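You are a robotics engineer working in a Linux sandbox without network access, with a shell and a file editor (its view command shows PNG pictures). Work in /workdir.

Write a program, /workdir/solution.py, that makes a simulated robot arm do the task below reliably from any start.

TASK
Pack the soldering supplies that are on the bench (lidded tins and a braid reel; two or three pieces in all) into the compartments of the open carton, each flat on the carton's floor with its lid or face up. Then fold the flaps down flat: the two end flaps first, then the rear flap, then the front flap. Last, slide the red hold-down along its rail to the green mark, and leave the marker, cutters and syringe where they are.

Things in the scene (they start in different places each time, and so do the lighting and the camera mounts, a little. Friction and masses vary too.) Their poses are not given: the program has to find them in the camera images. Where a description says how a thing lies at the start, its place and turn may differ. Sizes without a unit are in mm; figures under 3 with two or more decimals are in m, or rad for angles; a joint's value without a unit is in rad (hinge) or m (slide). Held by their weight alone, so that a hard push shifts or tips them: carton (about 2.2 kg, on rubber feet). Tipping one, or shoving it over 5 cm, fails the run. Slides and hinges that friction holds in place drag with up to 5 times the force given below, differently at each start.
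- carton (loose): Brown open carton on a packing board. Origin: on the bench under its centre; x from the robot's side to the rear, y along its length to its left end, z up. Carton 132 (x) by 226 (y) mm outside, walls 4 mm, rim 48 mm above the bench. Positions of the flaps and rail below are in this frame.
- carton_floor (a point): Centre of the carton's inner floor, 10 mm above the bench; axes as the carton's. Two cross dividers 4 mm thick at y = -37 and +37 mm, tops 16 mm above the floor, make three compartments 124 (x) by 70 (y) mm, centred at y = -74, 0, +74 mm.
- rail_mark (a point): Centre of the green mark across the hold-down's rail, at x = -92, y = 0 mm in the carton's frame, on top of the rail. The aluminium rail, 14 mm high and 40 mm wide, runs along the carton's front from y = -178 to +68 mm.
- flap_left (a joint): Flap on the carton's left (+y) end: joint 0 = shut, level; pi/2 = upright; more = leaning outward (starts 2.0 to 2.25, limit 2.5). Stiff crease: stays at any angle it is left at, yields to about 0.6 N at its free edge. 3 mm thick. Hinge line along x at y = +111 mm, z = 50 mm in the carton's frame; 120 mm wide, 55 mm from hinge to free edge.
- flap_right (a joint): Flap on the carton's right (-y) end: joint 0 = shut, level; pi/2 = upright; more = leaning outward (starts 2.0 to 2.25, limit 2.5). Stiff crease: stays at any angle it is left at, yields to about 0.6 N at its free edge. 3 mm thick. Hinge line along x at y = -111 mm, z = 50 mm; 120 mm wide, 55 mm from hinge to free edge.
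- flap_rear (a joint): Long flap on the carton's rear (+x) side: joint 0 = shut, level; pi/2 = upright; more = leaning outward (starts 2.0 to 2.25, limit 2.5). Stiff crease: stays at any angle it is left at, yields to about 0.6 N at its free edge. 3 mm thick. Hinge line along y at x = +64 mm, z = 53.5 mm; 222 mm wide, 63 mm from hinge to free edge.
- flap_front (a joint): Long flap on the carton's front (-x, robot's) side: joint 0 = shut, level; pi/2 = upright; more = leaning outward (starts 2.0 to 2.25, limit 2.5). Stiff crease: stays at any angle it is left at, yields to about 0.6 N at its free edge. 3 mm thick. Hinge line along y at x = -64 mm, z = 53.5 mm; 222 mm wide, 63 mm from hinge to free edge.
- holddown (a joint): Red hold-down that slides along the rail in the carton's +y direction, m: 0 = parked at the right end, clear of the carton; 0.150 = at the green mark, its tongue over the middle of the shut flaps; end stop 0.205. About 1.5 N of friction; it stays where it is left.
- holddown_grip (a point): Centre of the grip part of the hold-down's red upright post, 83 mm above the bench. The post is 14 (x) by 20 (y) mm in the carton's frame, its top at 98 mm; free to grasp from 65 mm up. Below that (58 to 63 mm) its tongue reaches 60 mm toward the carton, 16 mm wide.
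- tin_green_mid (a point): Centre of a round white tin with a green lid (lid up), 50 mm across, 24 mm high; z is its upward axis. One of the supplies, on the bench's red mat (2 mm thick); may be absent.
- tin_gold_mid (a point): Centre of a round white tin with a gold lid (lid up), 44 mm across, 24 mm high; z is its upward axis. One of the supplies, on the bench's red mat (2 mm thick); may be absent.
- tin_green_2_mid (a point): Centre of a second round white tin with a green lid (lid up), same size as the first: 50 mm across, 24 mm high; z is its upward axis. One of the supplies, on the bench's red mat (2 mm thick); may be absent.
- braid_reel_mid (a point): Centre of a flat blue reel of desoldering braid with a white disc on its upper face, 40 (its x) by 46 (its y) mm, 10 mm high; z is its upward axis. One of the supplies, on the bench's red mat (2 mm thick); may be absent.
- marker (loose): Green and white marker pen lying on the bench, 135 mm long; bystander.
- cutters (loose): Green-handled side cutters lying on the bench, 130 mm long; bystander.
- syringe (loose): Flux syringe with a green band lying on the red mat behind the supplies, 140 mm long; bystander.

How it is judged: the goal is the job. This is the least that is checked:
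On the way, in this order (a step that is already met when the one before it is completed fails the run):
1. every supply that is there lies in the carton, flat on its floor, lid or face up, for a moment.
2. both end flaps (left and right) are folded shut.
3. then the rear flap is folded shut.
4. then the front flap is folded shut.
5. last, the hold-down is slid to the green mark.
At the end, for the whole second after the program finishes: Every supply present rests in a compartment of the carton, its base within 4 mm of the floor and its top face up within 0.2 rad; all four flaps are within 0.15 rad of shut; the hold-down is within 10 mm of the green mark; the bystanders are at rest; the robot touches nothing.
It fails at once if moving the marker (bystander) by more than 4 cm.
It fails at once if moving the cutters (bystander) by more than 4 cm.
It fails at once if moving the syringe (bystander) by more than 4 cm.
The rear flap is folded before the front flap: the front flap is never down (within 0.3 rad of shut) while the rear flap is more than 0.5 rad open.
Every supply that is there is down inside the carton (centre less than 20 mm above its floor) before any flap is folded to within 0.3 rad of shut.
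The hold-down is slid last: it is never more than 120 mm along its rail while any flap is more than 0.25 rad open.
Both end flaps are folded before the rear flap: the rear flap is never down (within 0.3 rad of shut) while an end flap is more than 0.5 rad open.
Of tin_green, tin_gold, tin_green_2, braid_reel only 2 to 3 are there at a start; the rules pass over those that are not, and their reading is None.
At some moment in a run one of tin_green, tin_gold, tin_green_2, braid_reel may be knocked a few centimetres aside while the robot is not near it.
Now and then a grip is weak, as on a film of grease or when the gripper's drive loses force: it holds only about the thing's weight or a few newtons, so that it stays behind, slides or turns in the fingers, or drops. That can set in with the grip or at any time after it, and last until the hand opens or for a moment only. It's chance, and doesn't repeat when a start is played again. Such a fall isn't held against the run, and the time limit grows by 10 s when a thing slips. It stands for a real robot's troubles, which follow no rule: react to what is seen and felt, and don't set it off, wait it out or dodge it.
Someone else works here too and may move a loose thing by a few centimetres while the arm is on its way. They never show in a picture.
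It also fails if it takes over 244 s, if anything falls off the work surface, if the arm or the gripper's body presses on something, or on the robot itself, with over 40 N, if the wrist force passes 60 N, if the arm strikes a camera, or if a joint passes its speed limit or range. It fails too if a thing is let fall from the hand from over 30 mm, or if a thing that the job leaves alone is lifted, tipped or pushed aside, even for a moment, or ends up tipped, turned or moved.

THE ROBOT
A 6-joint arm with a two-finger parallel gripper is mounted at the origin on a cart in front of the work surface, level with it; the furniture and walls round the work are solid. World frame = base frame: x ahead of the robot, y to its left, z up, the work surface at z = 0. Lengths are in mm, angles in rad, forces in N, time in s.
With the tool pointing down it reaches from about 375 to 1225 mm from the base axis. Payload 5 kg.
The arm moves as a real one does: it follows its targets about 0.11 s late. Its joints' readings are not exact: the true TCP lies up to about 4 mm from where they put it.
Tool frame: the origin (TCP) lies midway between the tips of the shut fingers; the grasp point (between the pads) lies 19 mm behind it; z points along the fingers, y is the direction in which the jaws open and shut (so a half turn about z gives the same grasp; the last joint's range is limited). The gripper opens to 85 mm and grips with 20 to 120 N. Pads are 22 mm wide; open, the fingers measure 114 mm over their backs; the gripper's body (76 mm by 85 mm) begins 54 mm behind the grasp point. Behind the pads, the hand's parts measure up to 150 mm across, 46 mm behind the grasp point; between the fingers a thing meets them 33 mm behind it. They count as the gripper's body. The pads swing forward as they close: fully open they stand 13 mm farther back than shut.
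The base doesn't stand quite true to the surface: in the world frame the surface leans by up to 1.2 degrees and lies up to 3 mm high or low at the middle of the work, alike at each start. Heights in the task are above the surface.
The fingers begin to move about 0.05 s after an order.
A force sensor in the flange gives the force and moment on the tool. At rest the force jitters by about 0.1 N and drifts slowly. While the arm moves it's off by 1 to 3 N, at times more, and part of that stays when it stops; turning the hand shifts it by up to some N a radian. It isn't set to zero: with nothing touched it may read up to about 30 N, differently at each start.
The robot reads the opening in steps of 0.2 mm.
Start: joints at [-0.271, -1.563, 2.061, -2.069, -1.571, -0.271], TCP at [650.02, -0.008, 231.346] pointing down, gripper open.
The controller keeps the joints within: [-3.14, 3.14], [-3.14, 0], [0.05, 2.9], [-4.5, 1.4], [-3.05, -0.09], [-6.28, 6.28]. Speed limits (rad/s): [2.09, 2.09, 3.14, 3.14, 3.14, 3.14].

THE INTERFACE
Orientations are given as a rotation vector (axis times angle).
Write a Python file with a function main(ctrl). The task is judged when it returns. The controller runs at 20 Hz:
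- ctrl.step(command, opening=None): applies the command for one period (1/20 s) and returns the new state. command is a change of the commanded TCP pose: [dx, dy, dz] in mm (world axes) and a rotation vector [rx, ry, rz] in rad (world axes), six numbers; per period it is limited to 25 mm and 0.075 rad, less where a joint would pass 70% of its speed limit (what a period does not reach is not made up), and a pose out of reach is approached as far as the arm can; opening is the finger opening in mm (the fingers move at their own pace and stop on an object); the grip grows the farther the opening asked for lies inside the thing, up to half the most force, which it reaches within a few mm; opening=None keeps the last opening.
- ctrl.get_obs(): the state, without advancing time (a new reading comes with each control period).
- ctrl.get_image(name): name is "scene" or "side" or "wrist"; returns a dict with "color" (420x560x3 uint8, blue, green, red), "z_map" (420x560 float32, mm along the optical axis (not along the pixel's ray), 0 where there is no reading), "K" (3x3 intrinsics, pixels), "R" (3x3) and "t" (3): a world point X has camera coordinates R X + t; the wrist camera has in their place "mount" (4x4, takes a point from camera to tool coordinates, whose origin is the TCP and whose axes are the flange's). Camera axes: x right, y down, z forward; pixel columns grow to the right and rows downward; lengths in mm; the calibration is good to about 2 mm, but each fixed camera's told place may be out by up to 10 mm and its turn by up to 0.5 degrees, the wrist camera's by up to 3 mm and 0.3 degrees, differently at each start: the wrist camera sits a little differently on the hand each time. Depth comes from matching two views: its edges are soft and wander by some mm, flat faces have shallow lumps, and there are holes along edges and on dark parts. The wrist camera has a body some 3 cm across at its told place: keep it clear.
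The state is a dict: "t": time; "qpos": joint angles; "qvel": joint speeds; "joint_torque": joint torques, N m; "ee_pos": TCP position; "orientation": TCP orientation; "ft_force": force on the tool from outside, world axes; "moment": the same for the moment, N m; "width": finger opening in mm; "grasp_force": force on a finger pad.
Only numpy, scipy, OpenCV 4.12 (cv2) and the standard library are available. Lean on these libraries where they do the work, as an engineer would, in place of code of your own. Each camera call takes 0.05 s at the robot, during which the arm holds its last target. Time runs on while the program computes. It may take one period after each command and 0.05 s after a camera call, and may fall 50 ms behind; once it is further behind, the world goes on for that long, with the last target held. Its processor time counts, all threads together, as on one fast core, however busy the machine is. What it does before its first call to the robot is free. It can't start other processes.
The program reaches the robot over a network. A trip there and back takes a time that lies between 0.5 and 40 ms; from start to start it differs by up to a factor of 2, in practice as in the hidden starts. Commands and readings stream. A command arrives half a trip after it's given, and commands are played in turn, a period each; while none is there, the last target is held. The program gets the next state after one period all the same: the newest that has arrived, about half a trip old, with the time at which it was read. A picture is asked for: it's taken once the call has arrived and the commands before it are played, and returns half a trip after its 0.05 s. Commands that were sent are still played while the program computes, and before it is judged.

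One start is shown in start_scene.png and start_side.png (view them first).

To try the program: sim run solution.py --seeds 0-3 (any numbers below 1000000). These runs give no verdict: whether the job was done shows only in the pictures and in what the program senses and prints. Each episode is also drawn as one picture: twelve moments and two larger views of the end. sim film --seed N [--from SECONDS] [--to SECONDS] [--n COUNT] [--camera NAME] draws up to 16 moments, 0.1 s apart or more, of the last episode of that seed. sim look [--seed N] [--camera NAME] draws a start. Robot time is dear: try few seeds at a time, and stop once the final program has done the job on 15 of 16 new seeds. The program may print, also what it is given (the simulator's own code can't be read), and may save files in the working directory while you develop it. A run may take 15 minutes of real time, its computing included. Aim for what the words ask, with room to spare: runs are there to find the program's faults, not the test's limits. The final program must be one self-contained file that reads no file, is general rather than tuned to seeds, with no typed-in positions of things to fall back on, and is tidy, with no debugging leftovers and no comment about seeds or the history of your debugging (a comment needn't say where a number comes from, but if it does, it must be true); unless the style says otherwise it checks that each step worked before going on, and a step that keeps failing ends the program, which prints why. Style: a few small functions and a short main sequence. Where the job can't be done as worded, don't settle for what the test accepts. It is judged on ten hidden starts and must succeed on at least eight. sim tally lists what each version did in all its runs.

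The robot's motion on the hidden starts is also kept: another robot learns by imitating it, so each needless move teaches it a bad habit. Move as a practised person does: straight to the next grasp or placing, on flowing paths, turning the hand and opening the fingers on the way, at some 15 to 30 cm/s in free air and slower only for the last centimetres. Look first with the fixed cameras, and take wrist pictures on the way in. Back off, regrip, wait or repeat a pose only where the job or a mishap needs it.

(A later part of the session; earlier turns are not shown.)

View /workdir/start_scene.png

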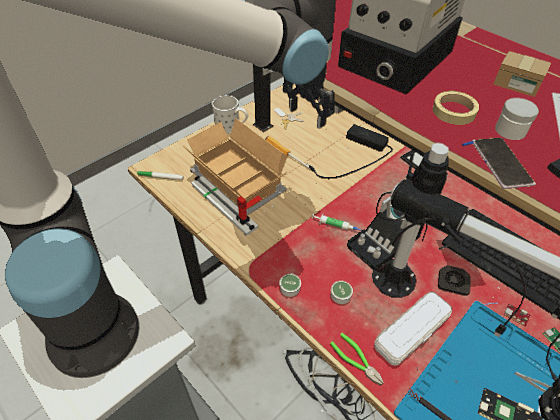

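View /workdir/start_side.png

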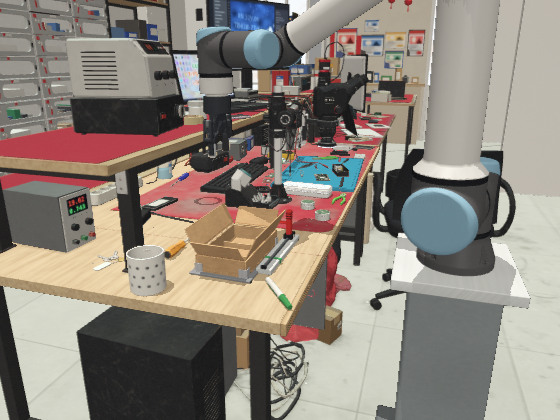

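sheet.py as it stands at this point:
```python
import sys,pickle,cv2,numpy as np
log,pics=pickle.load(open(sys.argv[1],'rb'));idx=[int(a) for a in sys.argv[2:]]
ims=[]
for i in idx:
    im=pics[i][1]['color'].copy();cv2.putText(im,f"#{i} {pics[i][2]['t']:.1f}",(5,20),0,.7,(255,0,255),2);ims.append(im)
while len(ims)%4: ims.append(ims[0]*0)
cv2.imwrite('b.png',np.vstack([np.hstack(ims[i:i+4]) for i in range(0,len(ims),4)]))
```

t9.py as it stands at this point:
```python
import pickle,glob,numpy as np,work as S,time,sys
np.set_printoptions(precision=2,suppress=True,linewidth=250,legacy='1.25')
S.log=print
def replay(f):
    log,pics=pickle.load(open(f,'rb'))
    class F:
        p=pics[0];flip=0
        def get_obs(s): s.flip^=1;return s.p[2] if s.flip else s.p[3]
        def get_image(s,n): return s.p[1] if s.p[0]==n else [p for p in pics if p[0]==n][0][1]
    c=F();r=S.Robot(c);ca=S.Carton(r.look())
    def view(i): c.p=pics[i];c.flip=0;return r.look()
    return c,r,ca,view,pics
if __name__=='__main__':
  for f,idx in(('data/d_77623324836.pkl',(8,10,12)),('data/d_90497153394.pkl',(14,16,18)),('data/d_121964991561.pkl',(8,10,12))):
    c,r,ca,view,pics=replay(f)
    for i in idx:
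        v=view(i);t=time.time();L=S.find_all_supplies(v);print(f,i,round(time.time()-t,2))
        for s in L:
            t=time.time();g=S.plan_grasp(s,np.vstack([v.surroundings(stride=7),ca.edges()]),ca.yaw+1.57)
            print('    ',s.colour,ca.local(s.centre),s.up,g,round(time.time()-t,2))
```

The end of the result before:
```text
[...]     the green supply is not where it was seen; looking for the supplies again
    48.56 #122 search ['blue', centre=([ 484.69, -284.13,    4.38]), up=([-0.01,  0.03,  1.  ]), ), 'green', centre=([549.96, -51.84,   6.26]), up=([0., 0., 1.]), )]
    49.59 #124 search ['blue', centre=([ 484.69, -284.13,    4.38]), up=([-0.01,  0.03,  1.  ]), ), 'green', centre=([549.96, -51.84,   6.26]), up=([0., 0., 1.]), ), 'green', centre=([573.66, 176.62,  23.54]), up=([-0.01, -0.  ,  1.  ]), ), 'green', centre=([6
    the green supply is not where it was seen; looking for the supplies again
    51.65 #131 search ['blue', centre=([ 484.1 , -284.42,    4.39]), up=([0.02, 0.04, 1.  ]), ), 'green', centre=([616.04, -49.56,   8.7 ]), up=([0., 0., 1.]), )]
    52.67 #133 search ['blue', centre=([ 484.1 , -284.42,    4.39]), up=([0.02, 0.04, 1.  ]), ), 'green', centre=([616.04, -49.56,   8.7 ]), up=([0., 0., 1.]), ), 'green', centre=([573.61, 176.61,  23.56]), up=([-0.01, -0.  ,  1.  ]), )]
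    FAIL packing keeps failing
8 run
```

```bash
cd /workdir; rm -f data/d_*47*.tmp; cat > fk.py <<'E'
import pickle,numpy as np,sys,glob,work as S
from scipy.spatial import cKDTree
from t9 import replay
S.log=lambda *a:None
a=[0,-612.7,-571.55,0,0,0];d=[180.7,0,0,174.15,119.85,116.55];al=[np.pi/2,0,0,np.pi/2,-np.pi/2,0]
def frames(q):
    T=np.diag([-1.,-1,1,1]);F=[]
    for i in range(6):
        c,s,ca,sa=np.cos(q[i]),np.sin(q[i]),np.cos(al[i]),np.sin(al[i])
        T=T@np.array([[c,-s*ca,s*sa,a[i]*c],[s,c*ca,-c*sa,a[i]*s],[0,sa,ca,d[i]],[0,0,0,1]]);F.append(T)
    return F
def caps(q):
    F=frames(q);p4,z4=F[3][:3,3],F[3][:3,2];p5,z5=F[4][:3,3],F[4][:3,2];z3=F[2][:3,2];x=F[5][:3,0];y=F[5][:3,1]
    return dict(w1=(p4-z3*155,p4-z3*15,50),w2a=(p4-z4*30,p4+z4*130,46),w2b=(p5-z5*10,p5+z5*66,43),w3=(p5+z5*77,p5+z5*117,46),body=(p5+z5*117,p5+z5*200,42))
def clear(f,verbose=False):
    c,r,ca,view,pics=replay(f);log,_=pickle.load(open(f,'rb'))
    c.p=pics[0];o=S.Overview(c,r.goal);P=o.fixtures@r.axes.T+r.origin;P=P[(P[:,2]>170)&(P[:,1]<-200)&(P[:,0]<700)]
    sh=np.array([[725,y,z] for y in range(-500,400,5) for z in (264,278,292)]);out={}
    for nm,Q in(('mic',P),('shelf',sh)):
        T=cKDTree(Q);best=(1e9,)
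        for ob,_,_ in log:
            for k,(A,B,R) in caps(ob['qpos']).items():
                dd,ii=T.query(np.linspace(A,B,12),k=3);j=dd[:,2].argmin()
                if dd[j,2]-R<best[0]: best=(round(dd[j,2]-R),k,round(ob['t'],1),ob['ee_pos'].round(),Q[ii[j,0]].round())
        out[nm]=best
    q=np.array([ob['qpos'] for ob,_,_ in log]);return out,q.min(0).round(2),q.max(0).round(2)
if __name__=='__main__':
    for f in sys.argv[1:]:
        try: print(f,*clear(f))
        except Exception as e: print(f,'err',e)
E
python3 fk.py data/d_660500523068.pkl data/d_648365053618.pkl data/d_721787854544.pkl data/d_683128002502.pkl data/r_* | cut -c1-260; python3 sheet.py data/d_721787854544.pkl 18 22 23 29; cp b.png c1.png; python3 sheet.py data/d_639852053509.pkl 14 16 17 18;python3 -c "
import cv2,numpy as np
cv2.imwrite('a.png',np.vstack([cv2.imread(f) for f in ('c1.png','b.png')]))"; sim film --seed 43 --from 23 --to 26.6 --n 4
```

View /workdir/a.png

```text
data/d_660500523068.pkl {'mic': (37, 'w2a', 3.0, array([ 511., -285.,   28.]), array([ 527., -325.,  325.])), 'shelf': (38, 'body', 0.4, array([650.,  -0., 231.]), array([725,   0, 292]))} [-1.2  -1.72  1.8  -3.8  -2.45 -2.99] [ 0.02 -0.98  2.58 -1.24 -1.23 -0
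data/d_648365053618.pkl {'mic': (46, 'w2a', 18.3, array([ 525., -323.,   20.]), array([ 522., -343.,  318.])), 'shelf': (38, 'body', 0.4, array([650.,  -0., 231.]), array([725,   0, 292]))} [-0.9  -1.85  2.06 -3.02 -1.88 -3.32] [ 0.12 -1.32  2.64 -2.07 -1.52 -
data/d_721787854544.pkl {'mic': (61, 'w3', 16.8, array([ 437., -247.,  136.]), array([ 531., -344.,  318.])), 'shelf': (38, 'body', 0.4, array([650.,  -0., 231.]), array([725,   0, 292]))} [-1.18 -1.77  1.96 -3.77 -2.41 -2.98] [-0.09 -1.02  2.66 -1.24 -1.2  -0
data/d_683128002502.pkl {'mic': (43, 'w2a', 9.2, array([ 515., -277.,   25.]), array([ 522., -322.,  329.])), 'shelf': (38, 'body', 0.4, array([650.,  -0., 231.]), array([725,   0, 292]))} [-0.77 -1.75  2.06 -2.73 -1.74 -2.31] [ 0.05 -1.34  2.54 -2.07 -1.57 -0
data/r_113375448242.pkl {'mic': (43, 'w2a', 18.0, array([ 432., -320.,   30.]), array([ 523., -343.,  325.])), 'shelf': (35, 'body', 31.4, array([704., 151., 129.]), array([725, 160, 264]))} [-0.97 -1.75  2.06 -2.97 -1.77 -3.36] [ 0.24 -1.31  2.57 -2.07 -1.57 
data/r_118751050287.pkl {'mic': (40, 'w2a', 10.2, array([ 511., -288.,   34.]), array([ 531., -329.,  324.])), 'shelf': (38, 'body', 0.4, array([650.,  -0., 231.]), array([725,   0, 292]))} [-0.77 -1.82  2.06 -2.98 -1.74 -3.6 ] [ 0.29 -1.35  2.62 -2.07 -1.53 -
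data/r_121285281800.pkl {'mic': (44, 'w2a', 3.0, array([ 480., -253.,   29.]), array([ 529., -334.,  325.])), 'shelf': (38, 'body', 0.4, array([650.,  -0., 231.]), array([725,   0, 292]))} [-0.99 -1.86  2.06 -3.   -1.74 -3.56] [ 0.22 -1.41  2.57 -2.07 -1.54 -0
data/r_145197166333.pkl {'mic': (33, 'w2a', 16.4, array([ 494., -308.,   38.]), array([ 527., -338.,  324.])), 'shelf': (38, 'body', 0.4, array([650.,  -0., 231.]), array([725,   0, 292]))} [-0.82 -1.9   2.06 -3.   -1.72 -3.72] [ 0.19 -1.36  2.62 -2.07 -1.49 -
data/r_217397677949.pkl {'mic': (113, 'w2a', 10.3, array([ 379., -273.,   50.]), array([ 530., -336.,  323.])), 'shelf': (38, 'body', 23.6, array([701., 168., 132.]), array([725, 165, 264]))} [-1.01 -1.9   2.06 -2.99 -1.73 -3.61] [ 0.21 -1.34  2.58 -2.07 -1.53
data/r_25191914199.pkl {'mic': (141, 'w2a', 16.6, array([ 396., -194.,   30.]), array([ 535., -322.,  321.])), 'shelf': (38, 'body', 0.4, array([650.,  -0., 231.]), array([725,   0, 292]))} [-0.86 -1.86  2.06 -3.01 -1.74 -3.55] [ 0.31 -1.36  2.66 -2.07 -1.54 -
data/r_263267343058.pkl {'mic': (27, 'w2a', 20.1, array([ 482., -309.,   18.]), array([ 530., -324.,  328.])), 'shelf': (38, 'body', 0.4, array([650.,  -0., 231.]), array([725,   0, 292]))} [-0.82 -1.86  2.06 -2.99 -1.78 -3.34] [ 0.29 -1.33  2.65 -2.07 -1.57 -
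data/r_38667392147.pkl {'mic': (84, 'w1', 9.7, array([ 632., -173.,   50.]), array([ 529., -337.,  323.])), 'shelf': (38, 'body', 0.4, array([650.,  -0., 231.]), array([725,   0, 292]))} [-0.68 -1.77  2.06 -3.   -1.74 -3.51] [ 0.3  -1.28  2.51 -2.07 -1.56 -0.2
data/r_40690645664.pkl {'mic': (48, 'w2a', 17.4, array([ 467., -285.,   62.]), array([ 536., -348.,  323.])), 'shelf': (38, 'body', 0.4, array([650.,  -0., 231.]), array([725,   0, 292]))} [-0.88 -1.81  2.06 -2.99 -1.72 -3.66] [ 0.26 -1.37  2.59 -2.07 -1.5  -0
data/r_500237308982.pkl {'mic': (25, 'w3', 19.9, array([ 458., -334.,  154.]), array([ 528., -336.,  322.])), 'shelf': (38, 'body', 0.4, array([650.,  -0., 231.]), array([725,   0, 292]))} [-1.2  -1.84  2.06 -2.64 -1.58 -2.84] [ 0.08 -1.35  2.65 -2.07 -1.57 -0
data/r_550804933721.pkl {'mic': (36, 'w3', 16.8, array([ 475., -312.,   93.]), array([ 514., -338.,  314.])), 'shelf': (38, 'body', 0.4, array([650.,  -0., 231.]), array([725,   0, 292]))} [-0.86 -1.81  2.06 -3.01 -1.87 -3.69] [ 0.19 -1.33  2.57 -2.07 -1.49 -0
data/r_552653145813.pkl {'mic': (38, 'w2a', 18.7, array([ 474., -329.,   19.]), array([ 517., -343.,  318.])), 'shelf': (37, 'body', 0.7, array([649.,  -5., 226.]), array([725,  -5, 292]))} [-0.95 -1.81  2.06 -2.98 -1.74 -3.57] [ 0.19 -1.29  2.53 -2.07 -1.52 -
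data/r_555975201379.pkl {'mic': (36, 'w2a', 22.3, array([ 439., -318.,   38.]), array([ 522., -340.,  321.])), 'shelf': (38, 'body', 0.4, array([650.,  -0., 231.]), array([725,   0, 292]))} [-0.96 -1.83  2.06 -2.97 -1.74 -3.51] [ 0.26 -1.33  2.62 -2.07 -1.55 -
data/r_590162515011.pkl {'mic': (77, 'w2a', 10.0, array([ 419., -271.,   37.]), array([ 522., -342.,  316.])), 'shelf': (38, 'body', 0.4, array([650.,  -0., 231.]), array([725,   0, 292]))} [-0.94 -1.82  2.06 -2.99 -1.72 -3.65] [ 0.23 -1.41  2.54 -2.07 -1.51 -
data/r_665787407153.pkl {'mic': (31, 'w2a', 18.3, array([ 457., -276.,   27.]), array([ 522., -328.,  318.])), 'shelf': (32, 'body', 32.7, array([706., 146., 131.]), array([725, 145, 264]))} [-0.88 -1.78  2.06 -2.97 -1.72 -3.64] [ 0.21 -1.34  2.57 -2.07 -1.5  
data/r_9595225343.pkl {'mic': (83, 'w2a', 11.0, array([ 396., -294.,   54.]), array([ 520., -329.,  324.])), 'shelf': (38, 'body', 0.4, array([650.,  -0., 231.]), array([725,   0, 292]))} [-1.03 -1.83  2.06 -3.   -1.75 -3.49] [ 0.25 -1.35  2.62 -2.07 -1.56 -0.
picture: /workdir/pics/part_0_43.png
```

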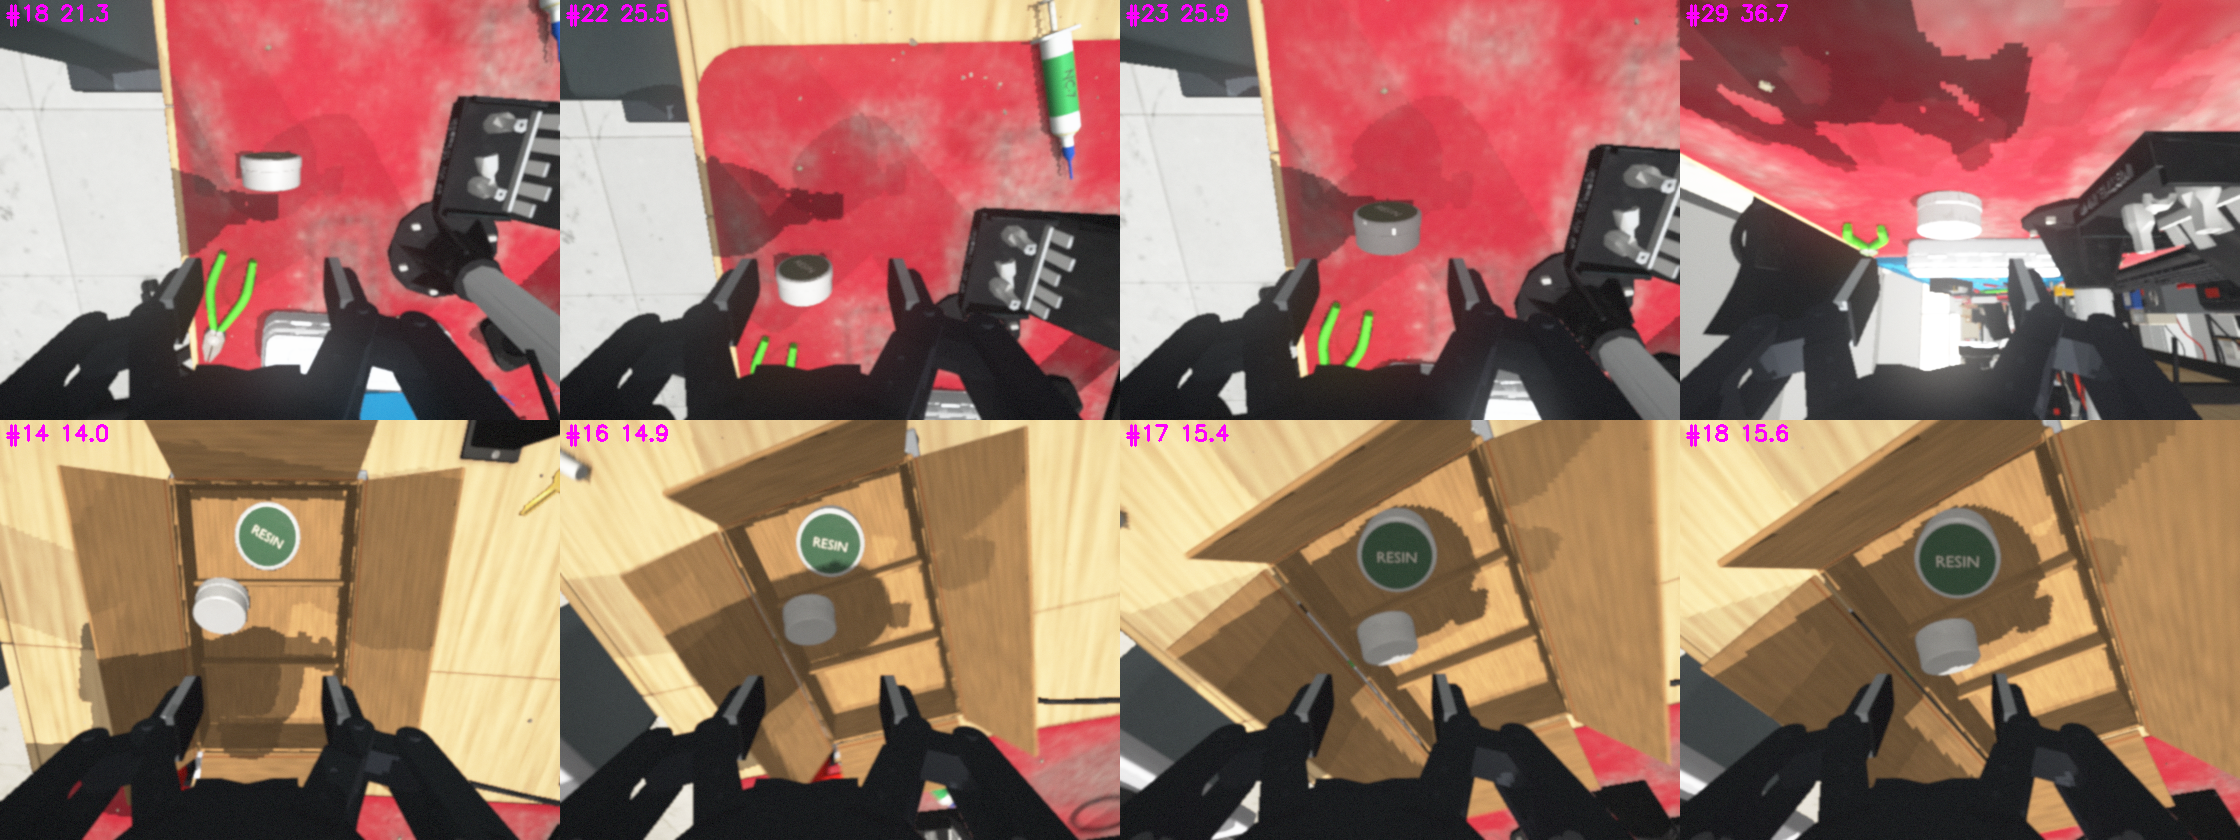

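View /workdir/pics/part_0_43.png

```bash
cd /workdir; cat > t10.py <<'E'
from t9 import *
import cv2
S.log=lambda *a:None
for f,idx,col in(('data/d_721787854544.pkl',(14,16,18,22,23,24,28,29),'green'),('data/d_639852053509.pkl',(14,16,17),'gold'),('data/d_77623324836.pkl',(8,10),'green'),('data/d_121964991561.pkl',(8,10),'gold'),('data/d_660500523068.pkl',(8,10,11,13,15,16),'gold')):
    c,r,ca,view,pics=replay(f)
    for i in idx:
        v=view(i);n=len(S.find_supplies(v))
        for s in S.find_all_supplies(v,col)[n:]:
            ax=s.up*np.sign(s.up@(v.eye-s.centre));cap=s.centre+12*ax
            m=np.ones(v.valid.shape,bool);q=v.on_plane(m,cap,ax);k=np.linalg.norm(q-cap,axis=1)<14
            side=S.on_supply(v.points.reshape(-1,3),s)&v.mask('pale').ravel()
            H=v.hsv.reshape(-1,3)
            print(f[-10:],i,s.up,round(ax@(v.eye-cap)/np.linalg.norm(v.eye-cap),2),k.sum(),np.median(H[k],0),np.median(H[side],0))
c,r,ca,view,pics=replay('data/d_660500523068.pkl');c.p=pics[0];o=S.Overview(c,r.goal);P=o.fixtures
P=P[(P[:,1]<-550)&(P[:,0]<620)];print(len(P),P.min(0),P.max(0)); print(np.unique((P//40*40).astype(int),axis=0).tolist())
v=o.look();p=v.surface('green',2)[0];p=p[(np.linalg.norm(p[:,:2],axis=1)<750)&(p[:,2]>-10)&(p[:,2]<45)];print(np.unique((p[:,:2]//20*20).astype(int),axis=0).tolist())
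E
python3 t10.py
```

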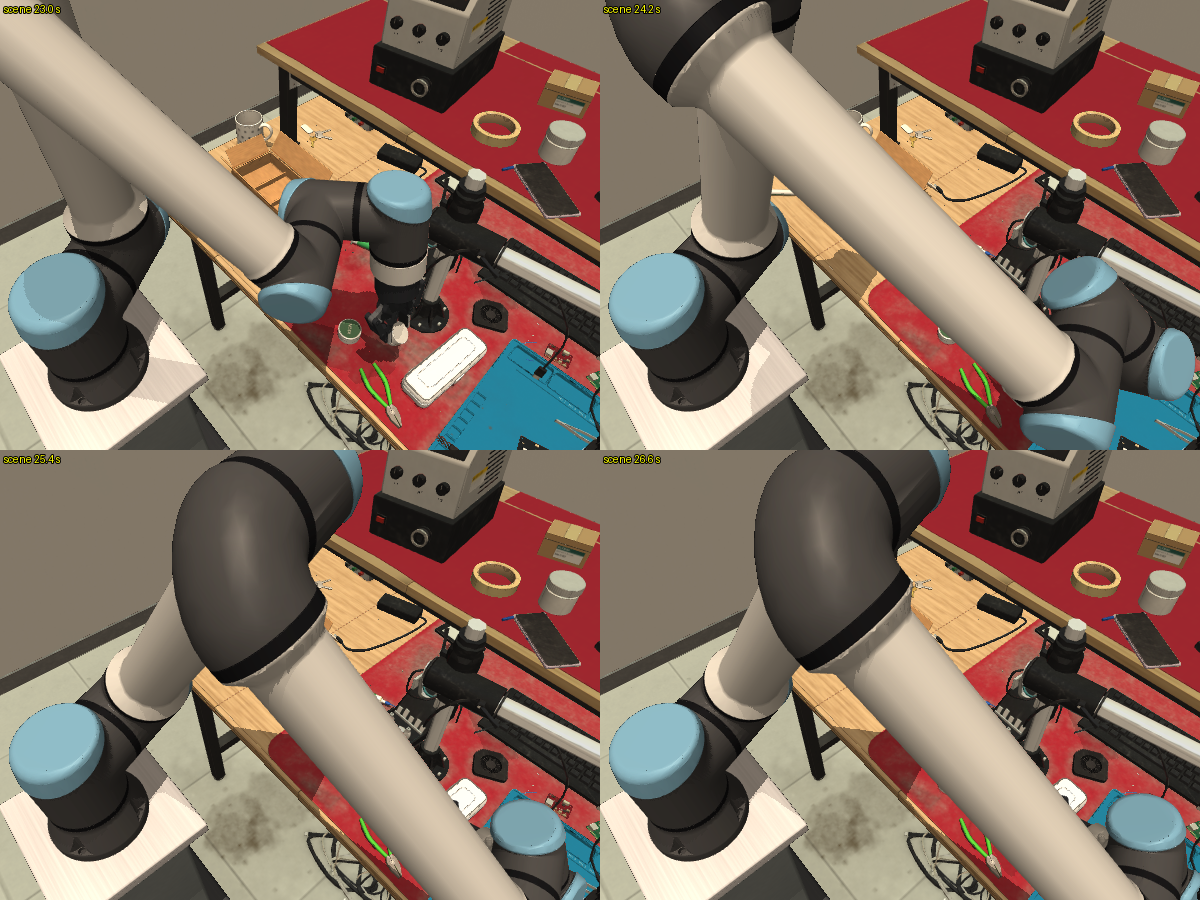

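```text
854544.pkl 14 [ 0.03  0.53 -0.85] 0.66 680 [ 30.   3. 235.] [ 23.   3. 229.]
854544.pkl 16 [ 0.02  0.53 -0.85] 0.66 663 [ 23.   3. 234.] [ 23.   4. 227.]
854544.pkl 18 [-0.01 -1.   -0.05] 0.18 173 [12. 57. 89.] [ 14.   4. 232.]
854544.pkl 22 [ 0.04 -1.   -0.04] 0.52 423 [18. 50. 74.] [ 16.  11. 196.]
854544.pkl 22 [-0.05 -0.98 -0.19] 0.86 198 [ 90.    2.5 185.5] [ 90.   3. 171.]
854544.pkl 23 [ 0.01 -1.   -0.05] 0.38 439 [19. 55. 70.] [  8.  15. 145.]
854544.pkl 23 [-0.01 -0.07 -1.  ] 0.62 302 [ 90.   1. 254.] [ 90.   1. 253.]
854544.pkl 24 [-0.01  0.01 -1.  ] 0.82 708 [ 10.   1. 251.] [  5.   2. 250.]
854544.pkl 28 [ 0.02  0.01 -1.  ] 0.42 258 [  0.   0. 253.] [  6.   9. 202.]
854544.pkl 29 [-0.    0.01 -1.  ] 0.25 281 [  0.   0. 255.] [  5.   7. 231.]
053509.pkl 14 [-0.01  0.5  -0.87] 0.66 656 [ 20.   7. 227.] [ 20.   8. 226.]
053509.pkl 16 [ 0.    0.49 -0.87] 0.5 457 [ 20.  10. 125.] [ 20.  11. 125.]
053509.pkl 17 [-0.03  0.49 -0.87] 0.38 431 [ 20.  10. 127.] [ 20.  11. 134.]
324836.pkl 8 [0.93 0.37 0.07] 0.25 224 [50. 66. 62.] [ 23.  10. 199.]
324836.pkl 10 [-0.89 -0.46 -0.  ] 0.03 29 [ 16. 128. 194.] [ 20.   7. 231.]
991561.pkl 8 [-0.96  0.26 -0.08] 0.13 124 [ 18.  107.5 181. ] [ 22.   9. 244.]
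991561.pkl 10 [-0.97  0.24 -0.08] 0.15 102 [ 18.5 117.5 158. ] [ 21.  12. 230.]
523068.pkl 8 [ 0.01  0.   -1.  ] 0.92 920 [ 23.  13. 251.] [ 19.  34. 154.]
523068.pkl 10 [ 0.    0.01 -1.  ] 0.92 892 [ 24.  11. 251.] [ 20.  34. 163.]
523068.pkl 11 [-0.    0.02 -1.  ] 0.92 1148 [ 19.  34. 159.] [ 19.  35. 158.]
523068.pkl 13 [-0.26 -0.09 -0.96] 0.94 837 [ 20.  22. 240.] [ 19.  34. 169.]
523068.pkl 15 [-0.26 -0.06 -0.96] 0.6 543 [ 23.  11. 252.] [ 20.  25. 241.]
523068.pkl 16 [-0.25 -0.05 -0.97] 0.38 438 [ 24.   5. 254.] [ 19.  33. 187.]
523068.pkl 16 [-0.02 -0.03 -1.  ] 0.43 1056 [ 55.   71.  132.5] [ 18.  35. 177.]
523068.pkl 16 [ 0.7  -0.72  0.01] 0.92 2369 [ 18.  32. 142.] [ 18.  32. 147.]
31 [ 582.72 -599.28   52.11] [ 614.97 -550.4   315.04]
[[560, -600, 280], [560, -560, 280], [600, -600, 40]]
[[320, 360], [340, 340], [340, 360], [360, -440], [360, -420], [360, -400], [360, -380], [360, -360], [360, 340], [360, 360], [380, -440], [380, -420], [380, -380], [380, -360], [400, -420], [400, -400], [400, -380], [400, -360], [400, -300], [400, -280], [420, -320], [420, -300], [420, -280], [420, -260], [440, -300], [440, -280], [460, 140], [480, 140], [500, 140], [620, -180], [620, -160], [620, -140], [620, -120], [640, -160], [640, -140]]
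```

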